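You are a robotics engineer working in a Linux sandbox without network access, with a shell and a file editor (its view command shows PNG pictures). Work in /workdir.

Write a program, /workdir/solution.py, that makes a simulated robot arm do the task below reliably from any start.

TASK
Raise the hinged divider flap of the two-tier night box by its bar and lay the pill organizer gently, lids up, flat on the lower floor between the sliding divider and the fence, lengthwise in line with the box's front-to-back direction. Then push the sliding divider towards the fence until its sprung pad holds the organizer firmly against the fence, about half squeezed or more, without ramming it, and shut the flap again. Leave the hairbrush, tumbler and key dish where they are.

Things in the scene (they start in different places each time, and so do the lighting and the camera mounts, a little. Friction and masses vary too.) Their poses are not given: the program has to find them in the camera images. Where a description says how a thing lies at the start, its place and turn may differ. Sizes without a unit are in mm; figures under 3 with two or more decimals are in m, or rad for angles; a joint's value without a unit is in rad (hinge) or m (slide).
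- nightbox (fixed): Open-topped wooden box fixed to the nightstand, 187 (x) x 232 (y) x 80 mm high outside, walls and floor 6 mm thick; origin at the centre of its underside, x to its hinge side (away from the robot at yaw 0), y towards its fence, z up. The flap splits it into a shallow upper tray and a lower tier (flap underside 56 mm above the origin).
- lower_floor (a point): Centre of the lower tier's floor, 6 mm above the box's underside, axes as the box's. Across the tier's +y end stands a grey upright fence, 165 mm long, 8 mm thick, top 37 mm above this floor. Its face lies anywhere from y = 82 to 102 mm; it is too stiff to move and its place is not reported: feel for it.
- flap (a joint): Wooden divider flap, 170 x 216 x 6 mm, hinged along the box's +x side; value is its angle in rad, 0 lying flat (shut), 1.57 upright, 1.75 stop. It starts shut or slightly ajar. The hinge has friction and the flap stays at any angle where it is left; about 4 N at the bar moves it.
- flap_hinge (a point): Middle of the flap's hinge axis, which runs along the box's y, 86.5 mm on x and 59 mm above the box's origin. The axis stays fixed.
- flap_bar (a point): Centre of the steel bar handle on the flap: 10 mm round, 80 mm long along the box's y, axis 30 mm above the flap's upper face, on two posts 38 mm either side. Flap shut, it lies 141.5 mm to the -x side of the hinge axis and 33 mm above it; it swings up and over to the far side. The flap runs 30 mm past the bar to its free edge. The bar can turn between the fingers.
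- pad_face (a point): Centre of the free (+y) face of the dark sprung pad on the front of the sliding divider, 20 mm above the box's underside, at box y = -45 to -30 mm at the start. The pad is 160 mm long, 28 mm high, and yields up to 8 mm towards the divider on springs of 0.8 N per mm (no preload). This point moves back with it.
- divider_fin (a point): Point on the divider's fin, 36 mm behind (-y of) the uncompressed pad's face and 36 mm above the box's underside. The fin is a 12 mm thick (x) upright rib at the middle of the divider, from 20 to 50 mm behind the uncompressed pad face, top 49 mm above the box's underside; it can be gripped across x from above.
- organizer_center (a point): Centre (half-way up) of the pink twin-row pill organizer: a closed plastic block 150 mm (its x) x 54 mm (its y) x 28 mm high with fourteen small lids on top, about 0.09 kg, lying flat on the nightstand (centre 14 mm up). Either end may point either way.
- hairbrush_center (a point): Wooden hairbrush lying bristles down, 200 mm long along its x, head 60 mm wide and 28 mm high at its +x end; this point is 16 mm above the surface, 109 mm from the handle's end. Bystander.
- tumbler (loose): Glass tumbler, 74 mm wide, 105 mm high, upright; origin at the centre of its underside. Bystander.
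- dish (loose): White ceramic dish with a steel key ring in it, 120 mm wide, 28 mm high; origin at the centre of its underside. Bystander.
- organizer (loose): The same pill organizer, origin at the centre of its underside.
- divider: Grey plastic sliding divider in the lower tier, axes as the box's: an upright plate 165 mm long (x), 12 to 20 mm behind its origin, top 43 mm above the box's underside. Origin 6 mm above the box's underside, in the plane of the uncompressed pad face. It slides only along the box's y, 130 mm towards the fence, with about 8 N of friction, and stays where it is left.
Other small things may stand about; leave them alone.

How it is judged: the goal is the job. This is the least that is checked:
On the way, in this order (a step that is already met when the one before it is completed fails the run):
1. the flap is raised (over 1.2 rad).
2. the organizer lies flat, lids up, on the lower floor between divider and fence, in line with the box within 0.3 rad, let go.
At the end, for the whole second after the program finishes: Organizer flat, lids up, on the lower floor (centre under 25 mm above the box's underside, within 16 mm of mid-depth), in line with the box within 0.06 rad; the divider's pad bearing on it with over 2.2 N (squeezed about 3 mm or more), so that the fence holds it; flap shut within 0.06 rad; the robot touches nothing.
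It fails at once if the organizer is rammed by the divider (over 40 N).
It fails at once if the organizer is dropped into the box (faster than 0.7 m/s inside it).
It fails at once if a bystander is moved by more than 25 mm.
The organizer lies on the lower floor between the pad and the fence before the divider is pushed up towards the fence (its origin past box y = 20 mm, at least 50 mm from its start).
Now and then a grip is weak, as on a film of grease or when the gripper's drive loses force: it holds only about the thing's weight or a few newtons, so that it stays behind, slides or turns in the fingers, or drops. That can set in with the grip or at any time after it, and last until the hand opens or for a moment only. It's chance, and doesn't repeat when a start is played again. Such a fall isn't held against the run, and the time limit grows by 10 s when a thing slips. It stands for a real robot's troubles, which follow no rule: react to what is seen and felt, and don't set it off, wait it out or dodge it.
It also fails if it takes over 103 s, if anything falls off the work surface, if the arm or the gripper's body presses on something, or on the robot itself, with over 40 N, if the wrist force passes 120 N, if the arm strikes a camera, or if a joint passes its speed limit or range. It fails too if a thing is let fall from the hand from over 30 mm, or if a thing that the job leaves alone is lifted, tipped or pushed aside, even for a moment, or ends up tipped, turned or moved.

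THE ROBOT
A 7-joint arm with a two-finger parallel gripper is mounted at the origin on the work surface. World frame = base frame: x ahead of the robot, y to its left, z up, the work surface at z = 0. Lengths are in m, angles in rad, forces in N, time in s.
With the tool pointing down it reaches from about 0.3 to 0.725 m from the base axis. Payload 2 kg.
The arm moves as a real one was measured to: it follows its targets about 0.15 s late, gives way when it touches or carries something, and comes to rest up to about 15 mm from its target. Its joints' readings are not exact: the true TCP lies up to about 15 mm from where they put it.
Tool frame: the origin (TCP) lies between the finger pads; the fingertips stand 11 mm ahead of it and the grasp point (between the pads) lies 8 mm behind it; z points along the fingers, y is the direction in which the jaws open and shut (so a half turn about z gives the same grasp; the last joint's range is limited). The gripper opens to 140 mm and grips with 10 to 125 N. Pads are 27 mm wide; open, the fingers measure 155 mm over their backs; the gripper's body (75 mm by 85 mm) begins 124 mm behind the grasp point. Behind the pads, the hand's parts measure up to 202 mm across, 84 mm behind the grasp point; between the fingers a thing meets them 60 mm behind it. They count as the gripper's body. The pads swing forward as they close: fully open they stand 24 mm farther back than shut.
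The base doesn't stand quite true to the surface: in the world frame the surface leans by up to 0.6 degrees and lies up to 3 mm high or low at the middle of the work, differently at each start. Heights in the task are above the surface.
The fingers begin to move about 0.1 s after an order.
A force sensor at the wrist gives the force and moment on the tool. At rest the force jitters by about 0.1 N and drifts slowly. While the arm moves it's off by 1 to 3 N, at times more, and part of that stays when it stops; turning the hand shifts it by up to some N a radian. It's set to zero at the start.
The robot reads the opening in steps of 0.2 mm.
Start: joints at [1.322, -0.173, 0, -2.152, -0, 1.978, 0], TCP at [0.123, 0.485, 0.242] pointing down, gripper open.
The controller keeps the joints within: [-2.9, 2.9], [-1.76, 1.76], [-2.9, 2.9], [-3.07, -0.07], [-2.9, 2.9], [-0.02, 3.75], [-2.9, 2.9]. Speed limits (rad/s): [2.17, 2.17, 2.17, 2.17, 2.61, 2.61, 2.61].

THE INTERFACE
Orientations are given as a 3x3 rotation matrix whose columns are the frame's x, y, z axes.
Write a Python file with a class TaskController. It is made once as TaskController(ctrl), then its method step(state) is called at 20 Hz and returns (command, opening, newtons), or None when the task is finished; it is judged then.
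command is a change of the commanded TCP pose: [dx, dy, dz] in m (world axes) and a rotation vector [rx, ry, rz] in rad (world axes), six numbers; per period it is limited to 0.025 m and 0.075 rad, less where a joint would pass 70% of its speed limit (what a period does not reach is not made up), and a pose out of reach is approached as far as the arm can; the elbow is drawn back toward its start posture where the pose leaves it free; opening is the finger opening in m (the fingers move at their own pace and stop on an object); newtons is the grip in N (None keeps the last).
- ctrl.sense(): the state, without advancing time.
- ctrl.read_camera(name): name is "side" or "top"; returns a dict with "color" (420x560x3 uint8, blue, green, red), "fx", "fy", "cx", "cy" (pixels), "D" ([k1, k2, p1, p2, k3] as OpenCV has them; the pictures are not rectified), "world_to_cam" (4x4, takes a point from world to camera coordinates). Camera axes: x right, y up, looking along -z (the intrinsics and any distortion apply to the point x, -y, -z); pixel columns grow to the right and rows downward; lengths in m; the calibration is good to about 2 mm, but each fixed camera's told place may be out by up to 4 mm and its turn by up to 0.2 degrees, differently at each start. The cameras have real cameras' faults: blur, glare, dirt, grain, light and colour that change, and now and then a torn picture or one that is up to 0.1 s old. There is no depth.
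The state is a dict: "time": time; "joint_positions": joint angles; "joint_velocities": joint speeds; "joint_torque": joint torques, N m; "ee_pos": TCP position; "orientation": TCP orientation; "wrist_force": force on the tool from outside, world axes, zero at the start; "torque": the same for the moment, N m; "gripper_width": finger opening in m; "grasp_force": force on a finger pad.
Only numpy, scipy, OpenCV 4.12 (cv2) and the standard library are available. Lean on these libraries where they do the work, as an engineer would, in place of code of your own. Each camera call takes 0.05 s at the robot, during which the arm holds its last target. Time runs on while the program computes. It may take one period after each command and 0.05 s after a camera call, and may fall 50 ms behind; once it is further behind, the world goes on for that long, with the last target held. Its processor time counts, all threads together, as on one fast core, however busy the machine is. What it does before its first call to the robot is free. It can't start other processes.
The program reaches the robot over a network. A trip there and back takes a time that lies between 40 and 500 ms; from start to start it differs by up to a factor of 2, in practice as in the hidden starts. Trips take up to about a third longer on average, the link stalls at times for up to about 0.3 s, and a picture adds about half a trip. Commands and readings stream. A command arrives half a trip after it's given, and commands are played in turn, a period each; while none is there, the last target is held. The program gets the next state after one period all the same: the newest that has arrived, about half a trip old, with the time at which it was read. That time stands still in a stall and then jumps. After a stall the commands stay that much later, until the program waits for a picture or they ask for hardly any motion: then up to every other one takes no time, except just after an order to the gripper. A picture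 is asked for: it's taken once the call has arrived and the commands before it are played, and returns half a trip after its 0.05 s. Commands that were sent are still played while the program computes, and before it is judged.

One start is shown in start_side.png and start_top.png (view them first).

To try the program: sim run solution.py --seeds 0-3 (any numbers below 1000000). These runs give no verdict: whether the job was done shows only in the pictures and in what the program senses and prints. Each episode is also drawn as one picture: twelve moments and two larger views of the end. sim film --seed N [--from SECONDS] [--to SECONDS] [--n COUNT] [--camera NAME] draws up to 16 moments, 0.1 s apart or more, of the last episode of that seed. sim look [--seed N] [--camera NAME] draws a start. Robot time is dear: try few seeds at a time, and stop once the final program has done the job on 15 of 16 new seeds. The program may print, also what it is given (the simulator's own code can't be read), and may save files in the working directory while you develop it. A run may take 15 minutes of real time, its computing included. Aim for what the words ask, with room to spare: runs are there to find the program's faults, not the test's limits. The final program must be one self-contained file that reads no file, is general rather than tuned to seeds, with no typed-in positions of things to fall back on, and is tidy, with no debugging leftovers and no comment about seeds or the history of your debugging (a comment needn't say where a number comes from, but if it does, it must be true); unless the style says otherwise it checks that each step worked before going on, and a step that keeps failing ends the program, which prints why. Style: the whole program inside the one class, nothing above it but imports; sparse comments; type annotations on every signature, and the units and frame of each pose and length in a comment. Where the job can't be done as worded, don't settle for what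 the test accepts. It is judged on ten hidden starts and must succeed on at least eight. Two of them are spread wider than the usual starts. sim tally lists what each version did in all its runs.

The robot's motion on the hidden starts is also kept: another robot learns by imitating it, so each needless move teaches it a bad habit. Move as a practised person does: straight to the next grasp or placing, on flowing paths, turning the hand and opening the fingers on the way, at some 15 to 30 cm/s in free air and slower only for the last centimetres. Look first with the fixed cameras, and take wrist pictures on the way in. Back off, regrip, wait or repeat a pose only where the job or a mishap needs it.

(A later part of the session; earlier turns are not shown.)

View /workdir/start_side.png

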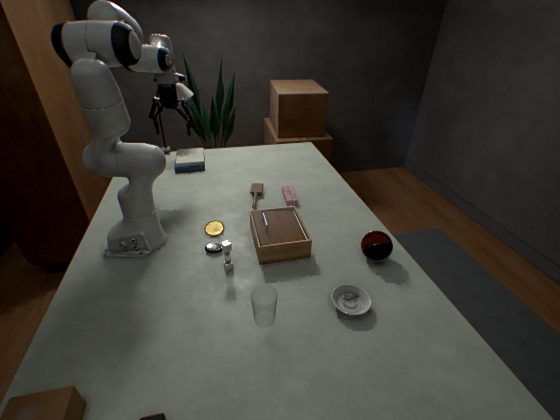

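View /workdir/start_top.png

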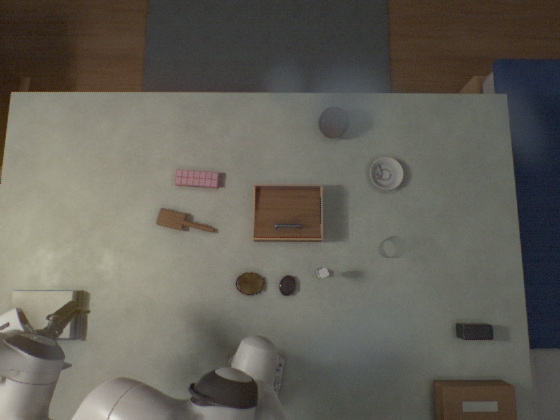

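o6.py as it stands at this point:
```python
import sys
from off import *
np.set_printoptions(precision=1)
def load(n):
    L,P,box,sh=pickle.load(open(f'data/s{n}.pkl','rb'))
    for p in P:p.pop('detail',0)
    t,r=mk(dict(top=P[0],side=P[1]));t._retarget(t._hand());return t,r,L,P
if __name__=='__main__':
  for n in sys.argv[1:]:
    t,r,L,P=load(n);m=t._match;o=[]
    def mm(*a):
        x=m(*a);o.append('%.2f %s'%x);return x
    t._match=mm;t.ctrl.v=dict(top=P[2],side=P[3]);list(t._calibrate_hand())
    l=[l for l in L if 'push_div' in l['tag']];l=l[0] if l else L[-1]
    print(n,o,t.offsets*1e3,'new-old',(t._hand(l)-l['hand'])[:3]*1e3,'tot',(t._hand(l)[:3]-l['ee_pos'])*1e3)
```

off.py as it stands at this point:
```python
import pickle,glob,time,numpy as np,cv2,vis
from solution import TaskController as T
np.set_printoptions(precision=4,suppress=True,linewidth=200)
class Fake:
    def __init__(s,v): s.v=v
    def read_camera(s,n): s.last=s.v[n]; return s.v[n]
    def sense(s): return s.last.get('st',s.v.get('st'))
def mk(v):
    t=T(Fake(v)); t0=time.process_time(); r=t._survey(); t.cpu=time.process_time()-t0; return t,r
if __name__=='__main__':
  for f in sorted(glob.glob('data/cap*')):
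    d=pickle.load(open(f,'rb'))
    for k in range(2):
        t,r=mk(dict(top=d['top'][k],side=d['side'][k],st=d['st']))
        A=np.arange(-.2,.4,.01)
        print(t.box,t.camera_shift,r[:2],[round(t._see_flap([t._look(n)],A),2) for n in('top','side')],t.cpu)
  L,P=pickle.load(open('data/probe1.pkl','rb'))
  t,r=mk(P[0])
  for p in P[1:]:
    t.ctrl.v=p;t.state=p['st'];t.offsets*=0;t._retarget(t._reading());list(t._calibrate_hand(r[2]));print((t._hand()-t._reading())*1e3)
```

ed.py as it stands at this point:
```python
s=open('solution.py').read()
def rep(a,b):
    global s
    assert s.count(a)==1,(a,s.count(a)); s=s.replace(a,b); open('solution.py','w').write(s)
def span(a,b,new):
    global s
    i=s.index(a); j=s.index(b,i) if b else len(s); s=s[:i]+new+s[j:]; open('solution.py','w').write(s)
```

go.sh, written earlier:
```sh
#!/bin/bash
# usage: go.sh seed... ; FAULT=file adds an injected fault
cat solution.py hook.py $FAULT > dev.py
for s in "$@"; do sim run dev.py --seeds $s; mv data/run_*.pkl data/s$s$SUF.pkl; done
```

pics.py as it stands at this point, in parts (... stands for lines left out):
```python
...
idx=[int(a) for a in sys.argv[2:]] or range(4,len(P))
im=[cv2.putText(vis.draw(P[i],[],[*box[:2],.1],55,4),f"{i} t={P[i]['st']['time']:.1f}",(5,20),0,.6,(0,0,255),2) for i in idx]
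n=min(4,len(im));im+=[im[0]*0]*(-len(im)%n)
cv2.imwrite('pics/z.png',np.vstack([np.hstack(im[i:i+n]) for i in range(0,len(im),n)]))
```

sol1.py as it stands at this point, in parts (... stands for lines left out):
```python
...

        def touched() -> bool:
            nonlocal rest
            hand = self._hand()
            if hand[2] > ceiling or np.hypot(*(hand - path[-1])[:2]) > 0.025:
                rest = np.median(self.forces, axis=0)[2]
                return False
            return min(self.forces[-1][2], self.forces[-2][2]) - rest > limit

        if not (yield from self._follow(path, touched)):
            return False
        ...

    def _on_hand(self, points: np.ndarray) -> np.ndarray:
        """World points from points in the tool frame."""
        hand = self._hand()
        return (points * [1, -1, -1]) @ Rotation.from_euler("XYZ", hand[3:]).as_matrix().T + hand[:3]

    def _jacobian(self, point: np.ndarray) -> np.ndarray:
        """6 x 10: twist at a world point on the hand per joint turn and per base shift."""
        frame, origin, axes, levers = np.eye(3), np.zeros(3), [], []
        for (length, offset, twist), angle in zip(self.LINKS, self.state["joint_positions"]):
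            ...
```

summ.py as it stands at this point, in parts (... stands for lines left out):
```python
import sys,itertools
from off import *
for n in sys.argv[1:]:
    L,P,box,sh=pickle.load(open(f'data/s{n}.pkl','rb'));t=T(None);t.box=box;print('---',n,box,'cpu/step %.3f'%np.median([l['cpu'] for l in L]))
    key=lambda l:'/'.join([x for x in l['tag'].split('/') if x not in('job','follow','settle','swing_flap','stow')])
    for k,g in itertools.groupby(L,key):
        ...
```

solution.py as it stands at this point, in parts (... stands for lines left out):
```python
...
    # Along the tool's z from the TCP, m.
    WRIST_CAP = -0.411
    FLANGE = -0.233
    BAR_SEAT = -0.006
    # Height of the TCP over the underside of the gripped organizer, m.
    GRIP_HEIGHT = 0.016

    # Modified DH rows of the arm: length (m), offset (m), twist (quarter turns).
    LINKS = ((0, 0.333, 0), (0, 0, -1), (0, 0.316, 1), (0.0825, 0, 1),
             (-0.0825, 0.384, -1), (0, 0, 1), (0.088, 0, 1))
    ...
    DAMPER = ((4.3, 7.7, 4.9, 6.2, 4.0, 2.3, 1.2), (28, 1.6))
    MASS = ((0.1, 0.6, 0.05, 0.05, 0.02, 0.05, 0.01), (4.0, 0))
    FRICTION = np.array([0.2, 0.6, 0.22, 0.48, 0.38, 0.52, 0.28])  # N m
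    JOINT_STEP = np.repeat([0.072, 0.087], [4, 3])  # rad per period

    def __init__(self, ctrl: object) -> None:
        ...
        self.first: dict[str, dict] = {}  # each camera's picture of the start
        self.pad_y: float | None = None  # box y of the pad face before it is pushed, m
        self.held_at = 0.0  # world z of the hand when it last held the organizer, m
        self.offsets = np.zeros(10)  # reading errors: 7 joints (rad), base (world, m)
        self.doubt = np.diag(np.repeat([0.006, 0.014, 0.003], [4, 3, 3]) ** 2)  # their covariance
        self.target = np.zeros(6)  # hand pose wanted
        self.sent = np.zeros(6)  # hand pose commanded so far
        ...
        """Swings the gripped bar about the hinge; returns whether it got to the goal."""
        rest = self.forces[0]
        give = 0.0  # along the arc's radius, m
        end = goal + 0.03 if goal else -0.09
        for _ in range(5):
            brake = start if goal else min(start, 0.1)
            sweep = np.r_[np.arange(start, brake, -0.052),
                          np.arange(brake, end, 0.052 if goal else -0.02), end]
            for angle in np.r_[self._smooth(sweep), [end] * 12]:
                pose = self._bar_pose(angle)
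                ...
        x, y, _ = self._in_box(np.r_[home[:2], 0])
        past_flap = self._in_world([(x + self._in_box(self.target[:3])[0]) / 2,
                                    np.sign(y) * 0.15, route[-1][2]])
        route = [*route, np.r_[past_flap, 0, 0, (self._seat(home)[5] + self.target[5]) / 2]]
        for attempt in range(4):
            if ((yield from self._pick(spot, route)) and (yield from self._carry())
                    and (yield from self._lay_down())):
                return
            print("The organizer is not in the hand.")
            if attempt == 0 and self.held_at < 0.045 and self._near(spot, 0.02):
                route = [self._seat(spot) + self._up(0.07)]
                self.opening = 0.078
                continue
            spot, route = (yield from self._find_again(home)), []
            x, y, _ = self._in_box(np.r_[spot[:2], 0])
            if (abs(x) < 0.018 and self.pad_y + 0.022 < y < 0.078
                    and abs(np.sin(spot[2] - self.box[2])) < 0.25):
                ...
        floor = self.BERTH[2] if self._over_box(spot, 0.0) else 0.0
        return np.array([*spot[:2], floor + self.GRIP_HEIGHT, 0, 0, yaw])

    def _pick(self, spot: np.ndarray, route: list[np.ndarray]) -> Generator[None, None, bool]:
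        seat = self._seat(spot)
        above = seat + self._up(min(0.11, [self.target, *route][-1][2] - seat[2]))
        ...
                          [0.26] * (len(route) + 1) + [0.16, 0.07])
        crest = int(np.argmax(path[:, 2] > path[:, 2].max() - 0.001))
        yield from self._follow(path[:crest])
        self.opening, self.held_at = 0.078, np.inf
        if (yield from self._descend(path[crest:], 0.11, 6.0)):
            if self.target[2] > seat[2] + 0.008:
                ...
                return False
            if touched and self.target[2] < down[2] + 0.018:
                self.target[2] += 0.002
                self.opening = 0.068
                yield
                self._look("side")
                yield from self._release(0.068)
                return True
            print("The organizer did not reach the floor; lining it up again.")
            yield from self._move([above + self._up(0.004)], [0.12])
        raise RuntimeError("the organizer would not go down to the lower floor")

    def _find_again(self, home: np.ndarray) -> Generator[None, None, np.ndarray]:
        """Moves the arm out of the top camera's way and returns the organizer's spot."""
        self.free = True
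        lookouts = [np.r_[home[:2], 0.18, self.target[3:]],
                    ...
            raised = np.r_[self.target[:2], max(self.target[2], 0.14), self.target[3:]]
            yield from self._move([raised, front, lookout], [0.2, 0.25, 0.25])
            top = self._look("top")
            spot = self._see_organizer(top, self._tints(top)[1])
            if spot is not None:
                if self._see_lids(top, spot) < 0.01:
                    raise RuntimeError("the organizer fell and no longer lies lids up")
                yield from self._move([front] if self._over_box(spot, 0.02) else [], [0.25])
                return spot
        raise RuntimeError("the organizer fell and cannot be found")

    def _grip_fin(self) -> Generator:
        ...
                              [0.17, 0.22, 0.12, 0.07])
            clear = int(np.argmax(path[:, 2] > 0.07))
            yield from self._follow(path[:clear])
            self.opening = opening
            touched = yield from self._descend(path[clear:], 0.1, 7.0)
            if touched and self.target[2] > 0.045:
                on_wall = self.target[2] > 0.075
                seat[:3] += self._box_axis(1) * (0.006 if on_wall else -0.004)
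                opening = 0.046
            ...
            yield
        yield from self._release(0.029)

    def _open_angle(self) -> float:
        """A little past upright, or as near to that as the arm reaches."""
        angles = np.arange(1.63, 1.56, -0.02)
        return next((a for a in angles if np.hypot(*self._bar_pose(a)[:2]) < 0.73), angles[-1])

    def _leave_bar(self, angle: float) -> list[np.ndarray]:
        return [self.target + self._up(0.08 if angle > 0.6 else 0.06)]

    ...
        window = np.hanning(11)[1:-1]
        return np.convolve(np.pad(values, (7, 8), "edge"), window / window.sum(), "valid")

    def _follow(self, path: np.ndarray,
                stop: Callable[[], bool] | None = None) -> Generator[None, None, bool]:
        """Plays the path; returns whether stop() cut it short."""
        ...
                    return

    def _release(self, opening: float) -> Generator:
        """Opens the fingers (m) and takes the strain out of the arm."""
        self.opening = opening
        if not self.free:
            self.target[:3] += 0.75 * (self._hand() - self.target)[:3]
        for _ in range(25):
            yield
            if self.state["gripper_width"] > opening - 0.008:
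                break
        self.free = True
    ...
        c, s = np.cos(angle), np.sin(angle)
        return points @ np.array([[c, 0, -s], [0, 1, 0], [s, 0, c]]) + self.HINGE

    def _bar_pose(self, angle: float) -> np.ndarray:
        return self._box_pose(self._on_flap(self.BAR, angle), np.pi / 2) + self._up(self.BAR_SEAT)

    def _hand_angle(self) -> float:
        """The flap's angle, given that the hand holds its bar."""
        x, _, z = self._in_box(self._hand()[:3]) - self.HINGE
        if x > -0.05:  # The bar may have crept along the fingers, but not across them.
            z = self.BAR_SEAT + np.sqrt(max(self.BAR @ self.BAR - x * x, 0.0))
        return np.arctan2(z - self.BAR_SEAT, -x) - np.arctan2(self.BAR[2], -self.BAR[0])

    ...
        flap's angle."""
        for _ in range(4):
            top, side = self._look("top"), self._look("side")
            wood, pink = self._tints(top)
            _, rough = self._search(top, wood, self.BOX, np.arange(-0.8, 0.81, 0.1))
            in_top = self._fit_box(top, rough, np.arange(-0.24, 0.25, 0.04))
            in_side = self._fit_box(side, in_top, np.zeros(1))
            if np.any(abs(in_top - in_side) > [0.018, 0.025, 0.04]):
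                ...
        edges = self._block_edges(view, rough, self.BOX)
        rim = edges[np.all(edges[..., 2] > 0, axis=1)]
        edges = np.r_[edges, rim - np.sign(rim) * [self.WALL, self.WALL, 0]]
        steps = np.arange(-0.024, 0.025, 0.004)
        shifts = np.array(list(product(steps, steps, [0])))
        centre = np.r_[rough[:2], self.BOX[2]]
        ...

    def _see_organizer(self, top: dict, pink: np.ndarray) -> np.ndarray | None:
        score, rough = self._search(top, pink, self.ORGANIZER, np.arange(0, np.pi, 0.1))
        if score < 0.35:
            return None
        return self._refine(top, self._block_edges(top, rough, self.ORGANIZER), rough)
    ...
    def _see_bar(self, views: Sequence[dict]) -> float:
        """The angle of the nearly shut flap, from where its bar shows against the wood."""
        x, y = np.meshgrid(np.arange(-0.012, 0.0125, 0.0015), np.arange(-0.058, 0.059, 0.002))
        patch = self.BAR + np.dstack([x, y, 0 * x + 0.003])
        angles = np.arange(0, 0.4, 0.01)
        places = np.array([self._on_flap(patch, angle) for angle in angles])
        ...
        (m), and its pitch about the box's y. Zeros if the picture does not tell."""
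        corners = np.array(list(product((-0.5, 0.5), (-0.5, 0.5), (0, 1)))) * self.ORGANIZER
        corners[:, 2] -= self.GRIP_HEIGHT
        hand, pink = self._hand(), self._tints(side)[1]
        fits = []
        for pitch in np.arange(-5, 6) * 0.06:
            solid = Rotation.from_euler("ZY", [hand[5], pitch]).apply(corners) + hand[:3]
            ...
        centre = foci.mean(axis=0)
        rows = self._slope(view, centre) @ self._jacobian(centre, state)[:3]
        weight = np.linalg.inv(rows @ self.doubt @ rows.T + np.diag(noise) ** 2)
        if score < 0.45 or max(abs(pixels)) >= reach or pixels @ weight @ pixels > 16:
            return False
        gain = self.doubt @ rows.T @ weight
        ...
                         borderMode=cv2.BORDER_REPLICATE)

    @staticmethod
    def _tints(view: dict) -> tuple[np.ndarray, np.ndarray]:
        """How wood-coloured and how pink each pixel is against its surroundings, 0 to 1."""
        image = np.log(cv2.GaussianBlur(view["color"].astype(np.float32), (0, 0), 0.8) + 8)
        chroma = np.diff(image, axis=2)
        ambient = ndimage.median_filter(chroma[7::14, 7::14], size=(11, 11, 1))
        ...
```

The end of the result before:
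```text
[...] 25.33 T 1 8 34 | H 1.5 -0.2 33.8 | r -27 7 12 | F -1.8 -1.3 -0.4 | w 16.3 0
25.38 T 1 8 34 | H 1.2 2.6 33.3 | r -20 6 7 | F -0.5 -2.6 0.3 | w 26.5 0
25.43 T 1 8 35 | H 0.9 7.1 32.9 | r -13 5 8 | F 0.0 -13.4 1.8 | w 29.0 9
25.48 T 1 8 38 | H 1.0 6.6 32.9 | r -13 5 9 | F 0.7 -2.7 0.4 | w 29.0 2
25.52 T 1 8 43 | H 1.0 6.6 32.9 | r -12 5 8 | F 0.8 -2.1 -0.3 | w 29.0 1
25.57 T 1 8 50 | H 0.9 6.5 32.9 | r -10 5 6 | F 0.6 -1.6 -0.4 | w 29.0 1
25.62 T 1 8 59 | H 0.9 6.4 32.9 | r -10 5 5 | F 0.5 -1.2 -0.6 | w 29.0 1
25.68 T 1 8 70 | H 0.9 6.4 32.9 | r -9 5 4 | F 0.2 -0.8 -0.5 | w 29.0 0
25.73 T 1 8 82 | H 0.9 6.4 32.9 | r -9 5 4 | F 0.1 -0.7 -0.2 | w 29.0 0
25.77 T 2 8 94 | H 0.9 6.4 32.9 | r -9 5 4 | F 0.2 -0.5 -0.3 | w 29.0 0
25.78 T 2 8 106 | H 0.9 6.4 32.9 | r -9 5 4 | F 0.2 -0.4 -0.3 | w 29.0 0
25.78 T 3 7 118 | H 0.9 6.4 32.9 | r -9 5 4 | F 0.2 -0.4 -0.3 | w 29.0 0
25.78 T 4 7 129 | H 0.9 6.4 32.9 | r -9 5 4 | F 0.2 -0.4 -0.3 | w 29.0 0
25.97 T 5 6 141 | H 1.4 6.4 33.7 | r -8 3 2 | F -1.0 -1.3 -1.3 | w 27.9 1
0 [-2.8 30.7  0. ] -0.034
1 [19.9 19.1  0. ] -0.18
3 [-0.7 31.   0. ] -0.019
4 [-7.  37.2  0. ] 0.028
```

```bash
cd /workdir; cat > em.py <<'E'
from o6 import *
D=[]
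for n,ze,ye in (('0',1.8,-5.2),('1',2.9,-5.5),('2',1.6,-11.8),('3',1.7,-3.3),('4',6,-8.9)):
    t,r,L,P=load(n);D.append((t,L,P,ze+.5,ye+1,t.doubt.copy()))
mean=np.zeros(10)
for it in range(7):
    o=[]
    for t,L,P,ze,ye,d in D:
        t.offsets=mean.copy();t.doubt=np.diag(np.repeat([.005,.009,.003],[4,3,3])**2) if it>2 else d.copy();t.ctrl.v=dict(top=P[2],side=P[3]);list(t._calibrate_hand())
        l=L[-1];e=l['hand'][1:3]-np.array([ye,ze])/1e3-t._hand(l)[1:3];H=t._jacobian(l['ee_pos'],l)[1:3]
        g=[l for l in L if 'push_div' in l['tag']][1]
        if it in(0,6):print(it,'true-est yz',e*1e3,'fin x',round(t._in_box(t._hand(g)[:3])[0]*1e3,1),t.offsets*1e3)
        o.append(t.offsets+t.doubt@H.T@np.linalg.solve(H@t.doubt@H.T+1e-6*np.eye(2),e))
    mean=np.mean(o,0);mean[6:]=0
print(mean*1e3)
E
python3 em.py; mkdir -p looks; for s in $(seq 100 159); do f=$(sim look --seed $s --camera top | cut -d' ' -f2); cp $f looks/top_$s.png; done; ls looks | wc -l
```

```bash
cd /workdir; cat > rob.py <<'E'
from off import *
top0=pickle.load(open('data/cap_961729.pkl','rb'))['top'][0];t=T(None);ims=[];R=[]
for f in sorted(glob.glob('looks/top*')):
    v=dict(top0,color=cv2.imread(f),shift=np.zeros(3));w,p=t._tints(v)
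    s,r=t._search(v,w,t.BOX,np.arange(-.8,.81,.1));b=t._fit_box(v,r,np.arange(-.24,.25,.04));t.box=b
    s2,r2=t._search(v,p,t.ORGANIZER,np.arange(0,np.pi,.1));o=t._see_organizer(v,p)
    if o is None:o=r2
    R.append([s,s2,np.hypot(*(b-r)[:2]),np.hypot(*(o-r2)[:2]),t._see_lids(v,o),*b,*t._in_box(np.r_[o[:2],0])[:2],np.hypot(*o[:2]),np.hypot(*t._bar_pose(1.57)[:2])])
    im=v['color'].copy();im=cv2.resize(np.clip(im*(150/np.median(im)),0,255).astype(np.uint8),None,fx=1.4,fy=1.4)
    for sp,sz in((b,t.BOX),(o,t.ORGANIZER)):
        for q in t._project(v,t._put(t._block_edges(v,sp,sz)[:4,0],sp)):cv2.circle(im,np.int32((q+.5)*1.4),1,(0,255,0),-1)
    ims.append(cv2.putText(im[190:390,180:500].copy(),f[-7:-4],(2,14),0,.5,(0,0,255)))
R=np.array(R);print(np.sort(R,0)[[0,1,2,30,-3,-2,-1]],R.argmin(0),R.argmax(0))
cv2.imwrite('pics/z.png',np.vstack([np.hstack(ims[i:i+6]) for i in range(0,60,6)]))
E
python3 rob.py
```

View /workdir/pics/z.png

```text
0 true-est yz [ 4.2 -2.3] fin x 1.5 [ 4.5  2.   4.  -0.9 16.3 -1.7  0.1 -3.  -2.4 -1.6]
0 true-est yz [ 4.5 -3.4] fin x -0.4 [  3.9  -3.    3.9  -2.7  13.2 -13.7  -0.5  -2.8  -1.3   1.3]
0 true-est yz [ 6.8 -3.5] fin x 3.2 [ 3.6 -1.   3.5  0.4 12.4 -8.5  0.  -0.4 -0.9  1.1]
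0 true-est yz [ 2.3 -2.2] fin x 0.1 [  2.1  -2.    2.   -1.5  18.7 -18.3  -0.   -0.7  -3.1   1.4]
0 true-est yz [ 7.9 -6.5] fin x 0.6 [ -0.4  -2.   -0.3  -2.4   9.2 -15.8  -0.   -2.4   0.2   1.3]
6 true-est yz [-0.3 -0. ] fin x 0.6 [ 3.7  1.3  4.1 -4.3 32.8 -7.4  0.2 -0.2 -1.7 -2.2]
6 true-est yz [-0.6 -1. ] fin x 0.1 [  3.5  -1.9   4.1  -6.   30.5 -14.9  -0.2  -0.8   0.4   1.1]
6 true-est yz [ 1.3 -1.2] fin x 2.7 [  3.   -0.7   3.4  -3.2  31.9 -11.    0.1   1.9   0.5   0.8]
6 true-est yz [-2.4 -0.3] fin x 0.7 [  2.   -1.7   2.4  -5.5  34.8 -19.   -0.2   1.6  -2.2   1.6]
6 true-est yz [-0.  -3.3] fin x 0.8 [  2.1  -0.3   2.4  -5.4  34.7 -15.   -0.   -1.1  -0.2   0.4]
[  2.7   0.4   3.   -4.8  33.1 -13.    0.    0.    0.    0. ]
60
```

```text
[[ 0.3794  0.4799  0.0001  0.0017  0.053   0.4078 -0.2713 -0.239  -0.2809  0.2117  0.4156  0.5702]
 [ 0.5687  0.494   0.0007  0.002   0.0653  0.4364 -0.244  -0.2253 -0.221   0.2228  0.4158  0.5774]
 [ 0.5757  0.4968  0.0008  0.002   0.0671  0.4393 -0.244  -0.2024 -0.1798  0.2308  0.426   0.5777]
 [ 0.6947  0.7721  0.0028  0.005   0.1093  0.5279 -0.131   0.0382  0.0033  0.3492  0.5849  0.6606]
 [ 0.7771  0.8198  0.0156  0.0079  0.1394  0.6076 -0.0172  0.251   0.1722  0.4999  0.7112  0.7365]
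 [ 0.7951  0.8258  0.0202  0.0087  0.1417  0.6132  0.0126  0.2517  0.186   0.5071  0.7265  0.754 ]
 [ 0.8272  0.8432  0.0307  0.0095  0.1482  0.6259  0.0418  0.252   0.2099  0.5809  0.7362  0.7555]] [23 53 10  7 53 23 23  0 22 38 35 14] [48 46 23 22 41 55 41 35  7 10  1 55]
```

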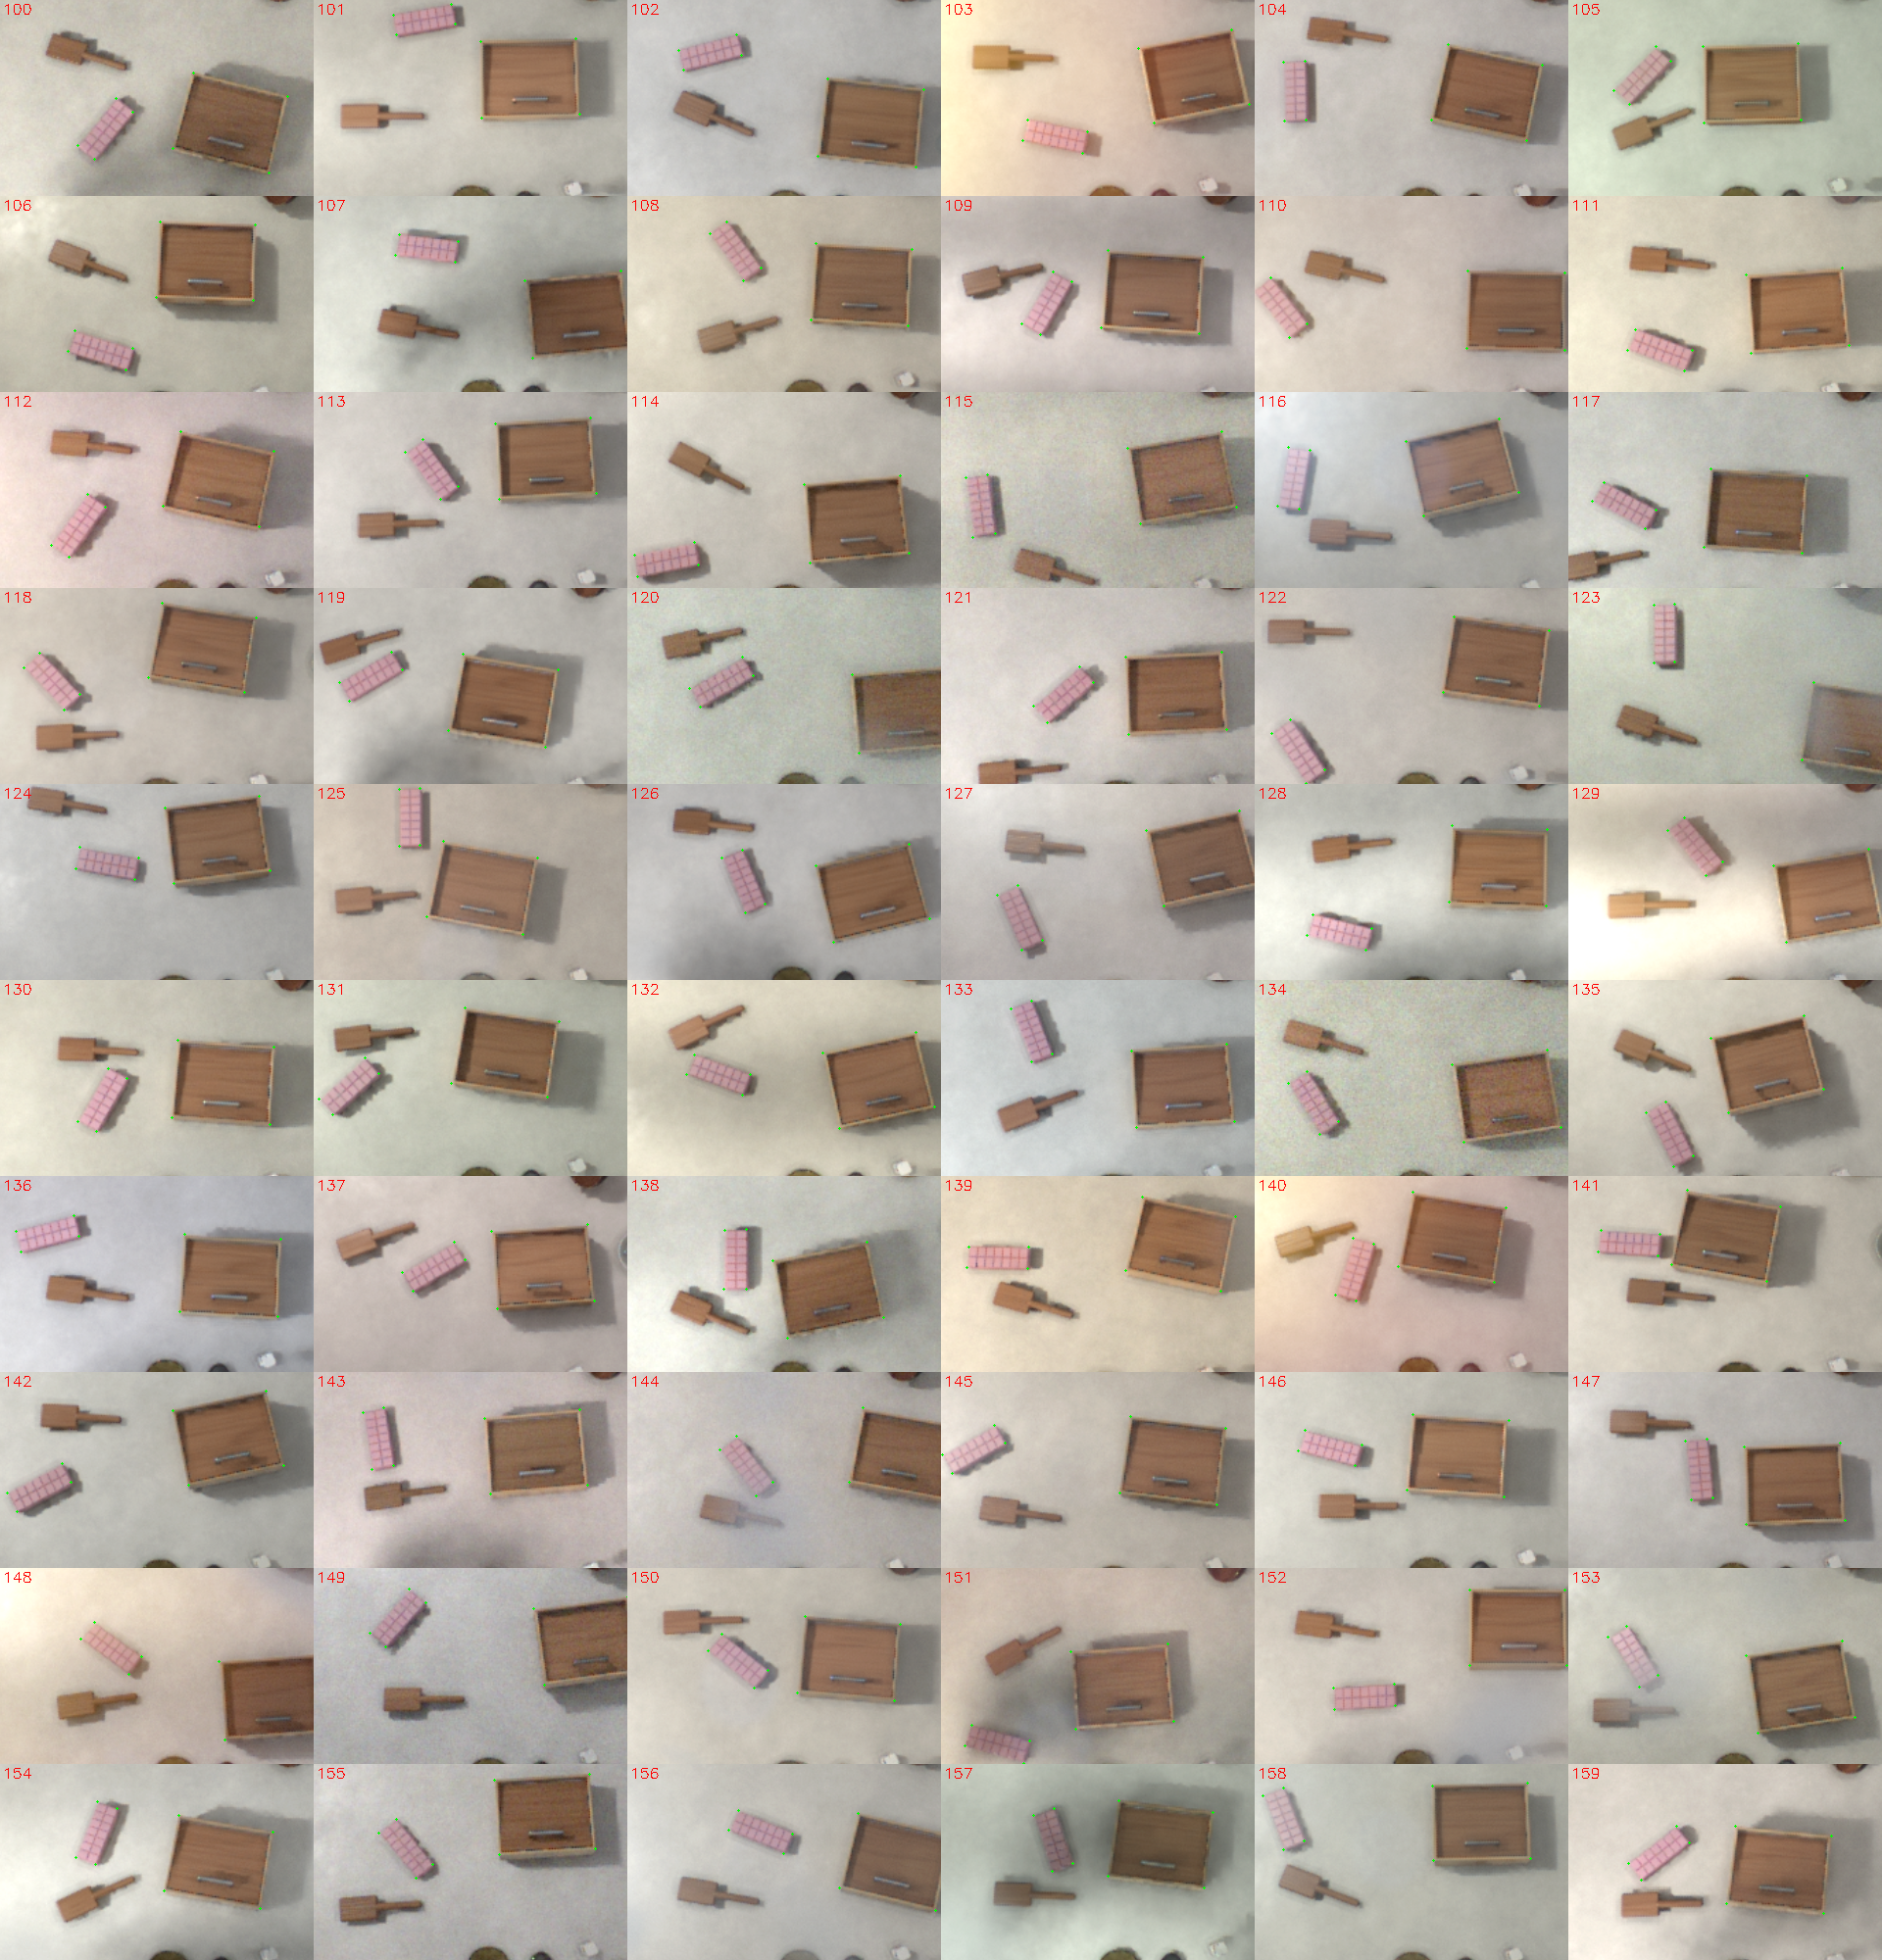

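```bash
cd /workdir; python3 - <<'E'
from ed import *
rep("""                self.opening = 0.068
                yield
                self._look("side")
""","")
rep("        self.offsets = np.zeros(10)  # reading errors: 7 joints (rad), base (world, m)\n","        self.offsets = np.r_[self.JOINT_BIAS, 0, 0, 0]  # reading errors: joints, base (world, m)\n")
rep("    JOINT_STEP =","    JOINT_BIAS = (0.0027, 0.0005, 0.003, -0.0048, 0.031, -0.013, 0)  # usual reading error, rad\n    JOINT_STEP =")
rep("pixels @ weight @ pixels > 16","pixels @ weight @ pixels > 25")
rep("BAR_SEAT = -0.006","BAR_SEAT = -0.007")
rep("0 * x + 0.003])","0 * x + 0.005])")
rep("min(start, 0.1)","min(start, 0.1)")
rep("0.052 if goal else -0.02)","0.052 if goal else -0.013)")
rep("if goal else -0.09","if goal else -0.1")
rep('''        self.opening = opening
        if not self.free:
            self.target[:3] += 0.75 * (self._hand() - self.target)[:3]
''','''        if not self.free:
            self._retarget(self.target + 0.8 * (self._hand() - self.target))
            yield from self._follow([self.target] * 2)
        self.opening = opening
''')
rep("Opens the fingers (m) and takes the strain out of the arm.","Takes the strain out of the arm and opens the fingers (m).")
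rep("def _follow(self, path: np.ndarray,","def _follow(self, path: Sequence[np.ndarray],")
rep("np.arange(-0.24, 0.25, 0.04)","np.arange(-0.25, 0.26, 0.05)")
rep("steps = np.arange(-0.024, 0.025, 0.004)","steps = np.arange(-0.036, 0.037, 0.004)")
rep("if score < 0.35:","if score < 0.2:")
span("    def _open_angle","    def _leave_bar",'''    def _open_angle(self) -> float:
        """A little past upright; less if a leaning hand would then meet the flap's edge."""
        angles = np.arange(1.63, 1.52, -0.01)
        return next((a for a in angles if a + np.hypot(*self._bar_pose(a)[3:5]) < 1.68), angles[-1])

''')
span("    def _bar_pose","    def _hand_angle",'''    def _bar_pose(self, angle: float) -> np.ndarray:
        """Hand pose on the bar; where the arm's reach runs out, the hand leans."""
        pose = self._box_pose(self._on_flap(self.BAR, angle), np.pi / 2) + self._up(self.BAR_SEAT)
        lean = np.clip((np.hypot(*pose[:2]) - self.REACH) / 0.33, 0, 0.3)
        pose[3:5] = -lean * self._box_axis(1)[:2]
        return pose

''')
rep("    # Modified DH","    # From the base axis, with the hand pointing down at the raised flap's height, m.\n    REACH = 0.712\n    # Modified DH")
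rep("        route = [*route, np.r_[past_flap,","        past_flap[:2] *= min(1.0, self.REACH / np.hypot(*past_flap[:2]))\n        route = [*route, np.r_[past_flap,")
rep("""            if ((yield from self._pick(spot, route)) and (yield from self._carry())
                    and (yield from self._lay_down())):""","""            if ((yield from self._pick(spot, route, 0.082 + 0.004 * attempt))
                    and (yield from self._carry()) and (yield from self._lay_down())):""")
rep("""                route = [self._seat(spot) + self._up(0.07)]
                self.opening = 0.078
                continue
            spot, route = (yield from self._find_again(home)), []
""","""                route = []  # It stayed behind.
                continue
            spot, route = yield from self._find_again(home)
""")
rep("    def _pick(self, spot: np.ndarray, route: list[np.ndarray]) ->","    def _pick(self, spot: np.ndarray, route: list[np.ndarray],\n              opening: float) ->")
rep("self.opening, self.held_at = 0.078, np.inf","self.opening, self.held_at, self.free = opening, np.inf, True")
rep('''Generator[None, None, np.ndarray]:
        """Moves the arm out of the top camera's way and returns the organizer's spot."""''','''Generator[None, None, tuple[np.ndarray, list]]:
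        """Clears the top camera's view; returns the organizer's spot and a route back to it."""''')
rep("""                yield from self._move([front] if self._over_box(spot, 0.02) else [], [0.25])
                return spot
""","""                return spot, [front]
""")
rep("self._see_lids(top, spot) < 0.01","self._see_lids(top, spot) < 0.02")
rep("        hand, pink = self._hand(), self._tints(side)[1]\n","""        hand = self._hand()
        # The black fingers show how much glare veils this part of the picture.
        around = cv2.getRectSubPix(side["color"], (50, 50), tuple(self._project(side, hand[:3])))
        veil = np.percentile(around, 1, axis=(0, 1))
        pink = self._tints(np.maximum(side["color"] - veil, 0))[1]
""")
rep("def _tints(view: dict)","def _tints(color: np.ndarray)")
rep('np.log(cv2.GaussianBlur(view["color"].astype(np.float32), (0, 0), 0.8) + 8)','np.log(cv2.GaussianBlur(color.astype(np.float32), (0, 0), 0.8) + 8)')
rep("self._tints(top)[1]",'self._tints(top["color"])[1]')
rep("self._tints(top)\n",'self._tints(top["color"])\n')
E
cat > o8.py <<'E'
from o6 import *
out=[]
for n in sys.argv[1:]:
    L,P,box,sh=pickle.load(open(f'data/s{n}.pkl','rb'));t=T(None);t.box=box;v=[p for p in P[:-2] if 'lay_down' in L[p['k']]['tag']][0];t.offsets=v['offsets'];t.state=v['st'];m=t._match;o=[]
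    def mm(*a):
        x=m(*a);o.append((x[0],*x[1]));t.ev=a[1];return x
    t._match=mm;print(n,np.array(t._see_held(v))*1e3,np.array(max(o))*[100,1,1])
    out.append(np.vstack([vis.draw(w,[],t._hand()[:3],35,4) for w in(v,dict(v,color=np.dstack([t.ev*200+40]*3).astype(np.uint8)))]))
cv2.imwrite('pics/z.png',np.hstack(out))
E
cat > creep.py <<'E'
# development only: let go, wait, take the fin again and see how far the divider moves before the pad bottoms out
_p=TaskController._push_divider
def _push_divider(s):
    yield from _p(s)
    s._retarget(s._hand()-np.r_[s._box_axis(1)*.002,0,0,0])
    for _ in range(160): yield
    f=s.forces[-1]; yield from s._grasp(40.); y0=s._in_box(s._hand()[:3])[1]; o=[]
    for k in range(90):
        s.target[:3]+=s._box_axis(1)*.0005; yield
        if k%6==0:o.append('%.1fN:%.1f'%((f-s.forces[-1])@s._box_axis(1),(s._in_box(s._hand()[:3])[1]-y0)*1e3))
    print('REPUSH',*o); yield from s._release(.029)
TaskController._push_divider=_push_divider
E
python3 o8.py 0 1 2 3 4; FAULT="creep.py touch.py" ./go.sh 5 155 | grep -v fit_box; python3 summ.py 5 155; python3 o8.py 1 3 4 5 155
```

View /workdir/pics/z.png

```text
0 [0.9 0.  0. ] [85.5  0.2 -0.2]
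1 [-9.3  0.   0. ] [91.  -2.  -0.2]
2 [7.2 0.  0. ] [89.7  2.  -1. ]
3 [-0.7  0.   0. ] [76.9  0.  -2.5]
4 [-9.2  0.   0. ] [50.7 -2.2 -6. ]
seed 5: ran (56.48 s, 0.42 s of it while the program computed)
  peaks (forces smoothed over 0.04 s; joint_speed as a share of its limit): {'wrist_N': 28.35, 'joint_speed': 0.6}
  printed:
    0.5 _see_organizer [0.5221 0.1114 2.2793]
    0.5 _see_bar 0.03
    match r24 0.85 [-0.25 -0.75]
    match r19 0.72 [1.25 1.75]
    match r10 0.58 [ 3.25 -2.  ]
    14.0 _see_divider -0.03399999999999999
    17.4 _see_held [-0.0019  0.      0.    ]
    REPUSH -0.8N:0.0 -0.7N:0.0 1.1N:0.1 3.7N:0.2 6.0N:0.3 7.3N:0.4 8.7N:0.4 10.5N:0.5 12.4N:0.6 14.6N:0.6 16.4N:0.7 18.7N:0.8 20.4N:0.9 22.4N:1.0 24.2N:1.0
    Done: organizer clamped, flap shut.
    Z ERR (est-true) 0.6
    Y ERR -2.8
seed 5 drawn, picture: /workdir/pics/film_11_5.png
1 run
seed 155: ran (58.29 s, 0.64 s of it while the program computed)
  peaks (forces smoothed over 0.04 s; joint_speed as a share of its limit): {'wrist_N': 24.71, 'joint_speed': 0.53}
  printed:
    0.3 _see_organizer [0.5344 0.2352 0.6981]
    0.3 _see_bar 0.1
    match r24 0.91 [ 0.25 -1.  ]
    match r19 0.82 [ 0.25 -0.25]
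    match r10 0.45 [ 2. -2.]
    14.3 _see_divider -0.03699999999999999
    18.1 _see_held [-0.0031  0.0004  0.    ]
    REPUSH -0.6N:0.0 0.6N:0.1 2.4N:0.2 4.2N:0.3 6.1N:0.4 7.9N:0.5 9.8N:0.7 11.4N:0.8 12.8N:0.8 15.1N:0.9 16.5N:1.0 18.0N:1.1 19.5N:1.2 21.2N:1.2 22.7N:1.3
    The flap did not follow; taking the bar again.
    match r24 0.56 [ 0.5  -4.75]
    45.3 _see_flap 1.61
    Done: organizer clamped, flap shut.
    Z ERR (est-true) 8.1
    Y ERR -4.3
seed 155 drawn, picture: /workdir/pics/film_12_155.png
1 run
--- 5 [ 0.4763 -0.1115 -0.1087] cpu/step 0.002
grip_bar/descend        4.2 1.2s end [-51   0  93] Fmax [1 0 1] w 36.0
grip_bar/grasp          6.0 0.4s end [-54   0  90] Fmax [0 1 0] w 8.2
follow_arc              6.4 2.2s end [128  -2 199] Fmax [-1  0 11] w 8.1
release                 8.6 0.5s end [129  -2 199] Fmax [-3 -2  7] w 14.0
pick                    9.1 0.6s end [133   0 204] Fmax [ 1  0 -1] w 24.0
pick/descend            9.7 4.0s end [ 28 227  16] Fmax [1 1 3] w 82.0
pick                   13.7 0.1s end [ 28 227  15] Fmax [ 1 -1  0] w 82.0
pick/grasp             13.7 0.2s end [ 25 226  16] Fmax [2 0 0] w 52.3
carry                  14.2 2.0s end [ -6  89 125] Fmax [-1 -3 -2] w 52.3
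lay_down               16.1 1.0s end [  6  34 117] Fmax [ 1 -2 -2] w 52.3
lay_down/descend       17.1 2.1s end [ 1 28 20] Fmax [-1  0  5] w 52.3
lay_down/release       19.6 0.3s end [ 2 28 20] Fmax [-1  0 10] w 54.6
grip_fin               19.9 0.5s end [ 3 28 24] Fmax [2 0 0] w 68.0
grip_fin/descend       20.4 3.3s end [  3 -73  35] Fmax [2 2 2] w 34.0
grip_fin/grasp         23.7 0.4s end [  0 -74  34] Fmax [-2  5  5] w 10.4
push_divider/push_divider 24.1 2.9s end [ 0 13 35] Fmax [ -1 -17   1] w 10.4
push_divider/push_divider/release 26.9 0.4s end [ 0 12 35] Fmax [ -1 -19   1] w 11.3
push_divider           27.4 8.0s end [ 0 10 35] Fmax [0 0 1] w 29.0
push_divider/grasp     35.4 0.4s end [ 0 10 35] Fmax [4 0 4] w 10.2
push_divider           35.8 4.5s end [ 1 11 35] Fmax [ -4 -26   3] w 10.2
push_divider/release   40.3 0.6s end [ 0 10 35] Fmax [ -4 -28   2] w 14.3
grip_bar/descend       40.9 3.8s end [135   3 191] Fmax [-3  1  2] w 27.9
grip_bar/grasp         44.6 0.6s end [133   2 189] Fmax [-3  0 -1] w 8.2
follow_arc             45.2 2.9s end [-55   3  81] Fmax [-6  3 14] w 8.4
release                48.1 0.6s end [-55   3  81] Fmax [-3  2 13] w 14.3
--- 155 [ 0.6131 -0.1094  0.0688] cpu/step 0.003
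grip_bar/descend        4.8 1.4s end [-50   2 103] Fmax [-1  1 -1] w 36.0
grip_bar/grasp          6.7 0.4s end [-50   0 101] Fmax [-4  2  0] w 8.2
follow_arc              7.1 2.1s end [116   0 202] Fmax [-5  2  8] w 8.2
release                 9.2 0.4s end [117   0 202] Fmax [-4  1  6] w 14.1
pick                    9.6 0.6s end [122  -1 226] Fmax [-2  0 -2] w 24.0
pick/descend           10.2 3.8s end [-47 349  18] Fmax [-1 -1  3] w 82.0
pick                   14.0 0.1s end [-47 349  18] Fmax [0 0 0] w 82.0
pick/grasp             14.0 0.2s end [-48 349  18] Fmax [0 0 0] w 52.8
carry                  14.4 2.4s end [ -3  77 123] Fmax [0 0 5] w 52.4
lay_down               16.8 1.0s end [  7  26 117] Fmax [ 1 -2 -2] w 52.4
lay_down/descend       17.8 2.1s end [ 2 29 22] Fmax [-1  0  4] w 52.4
lay_down/release       20.2 0.4s end [ 3 29 22] Fmax [-2  0 12] w 56.4
grip_fin               20.6 0.5s end [ 4 29 24] Fmax [ 0  0 -1] w 68.0
grip_fin/descend       21.0 3.4s end [  4 -77  34] Fmax [ 2  2 -1] w 34.0
grip_fin/grasp         24.4 0.5s end [  0 -78  33] Fmax [  4  -1 -14] w 10.4
push_divider/push_divider 24.8 2.6s end [ 0  2 34] Fmax [ -1 -14  -1] w 10.4
push_divider/push_divider/release 27.4 0.5s end [ 0  1 34] Fmax [ -1 -17  -1] w 16.5
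push_divider           27.8 8.0s end [ 0  0 34] Fmax [ 0  0 -1] w 29.0
push_divider/grasp     35.8 0.4s end [ 0  0 34] Fmax [-2  1  5] w 10.4
push_divider           36.2 4.5s end [ 0  1 34] Fmax [ -4 -23   0] w 10.4
push_divider/release   40.7 0.4s end [ 0  0 34] Fmax [ -3 -24  -1] w 14.5
grip_bar/descend       41.1 2.6s end [132   1 221] Fmax [ 0  0 10] w 27.9
release                43.7 0.1s end [132   1 221] Fmax [ 0  1 12] w 27.9
grip_bar/descend       45.0 2.5s end [131   1 193] Fmax [0 1 5] w 27.9
grip_bar/grasp         47.9 0.4s end [130   1 192] Fmax [0 1 7] w 8.6
follow_arc             48.2 2.6s end [-54   1  83] Fmax [-2  1 12] w 8.6
release                50.8 0.4s end [-54   1  84] Fmax [-1  1 11] w 12.5
1 [-9.3  0.   0. ] [91.  -2.  -0.2]
3 [-0.7  0.   0. ] [76.9  0.  -2.5]
4 [-9.2  0.   0. ] [50.7 -2.2 -6. ]
5 [-1.9  0.   0. ] [75.  -0.5 -0.2]
155 [-3.1  0.4  0. ] [88.  -0.8  0.2]
```

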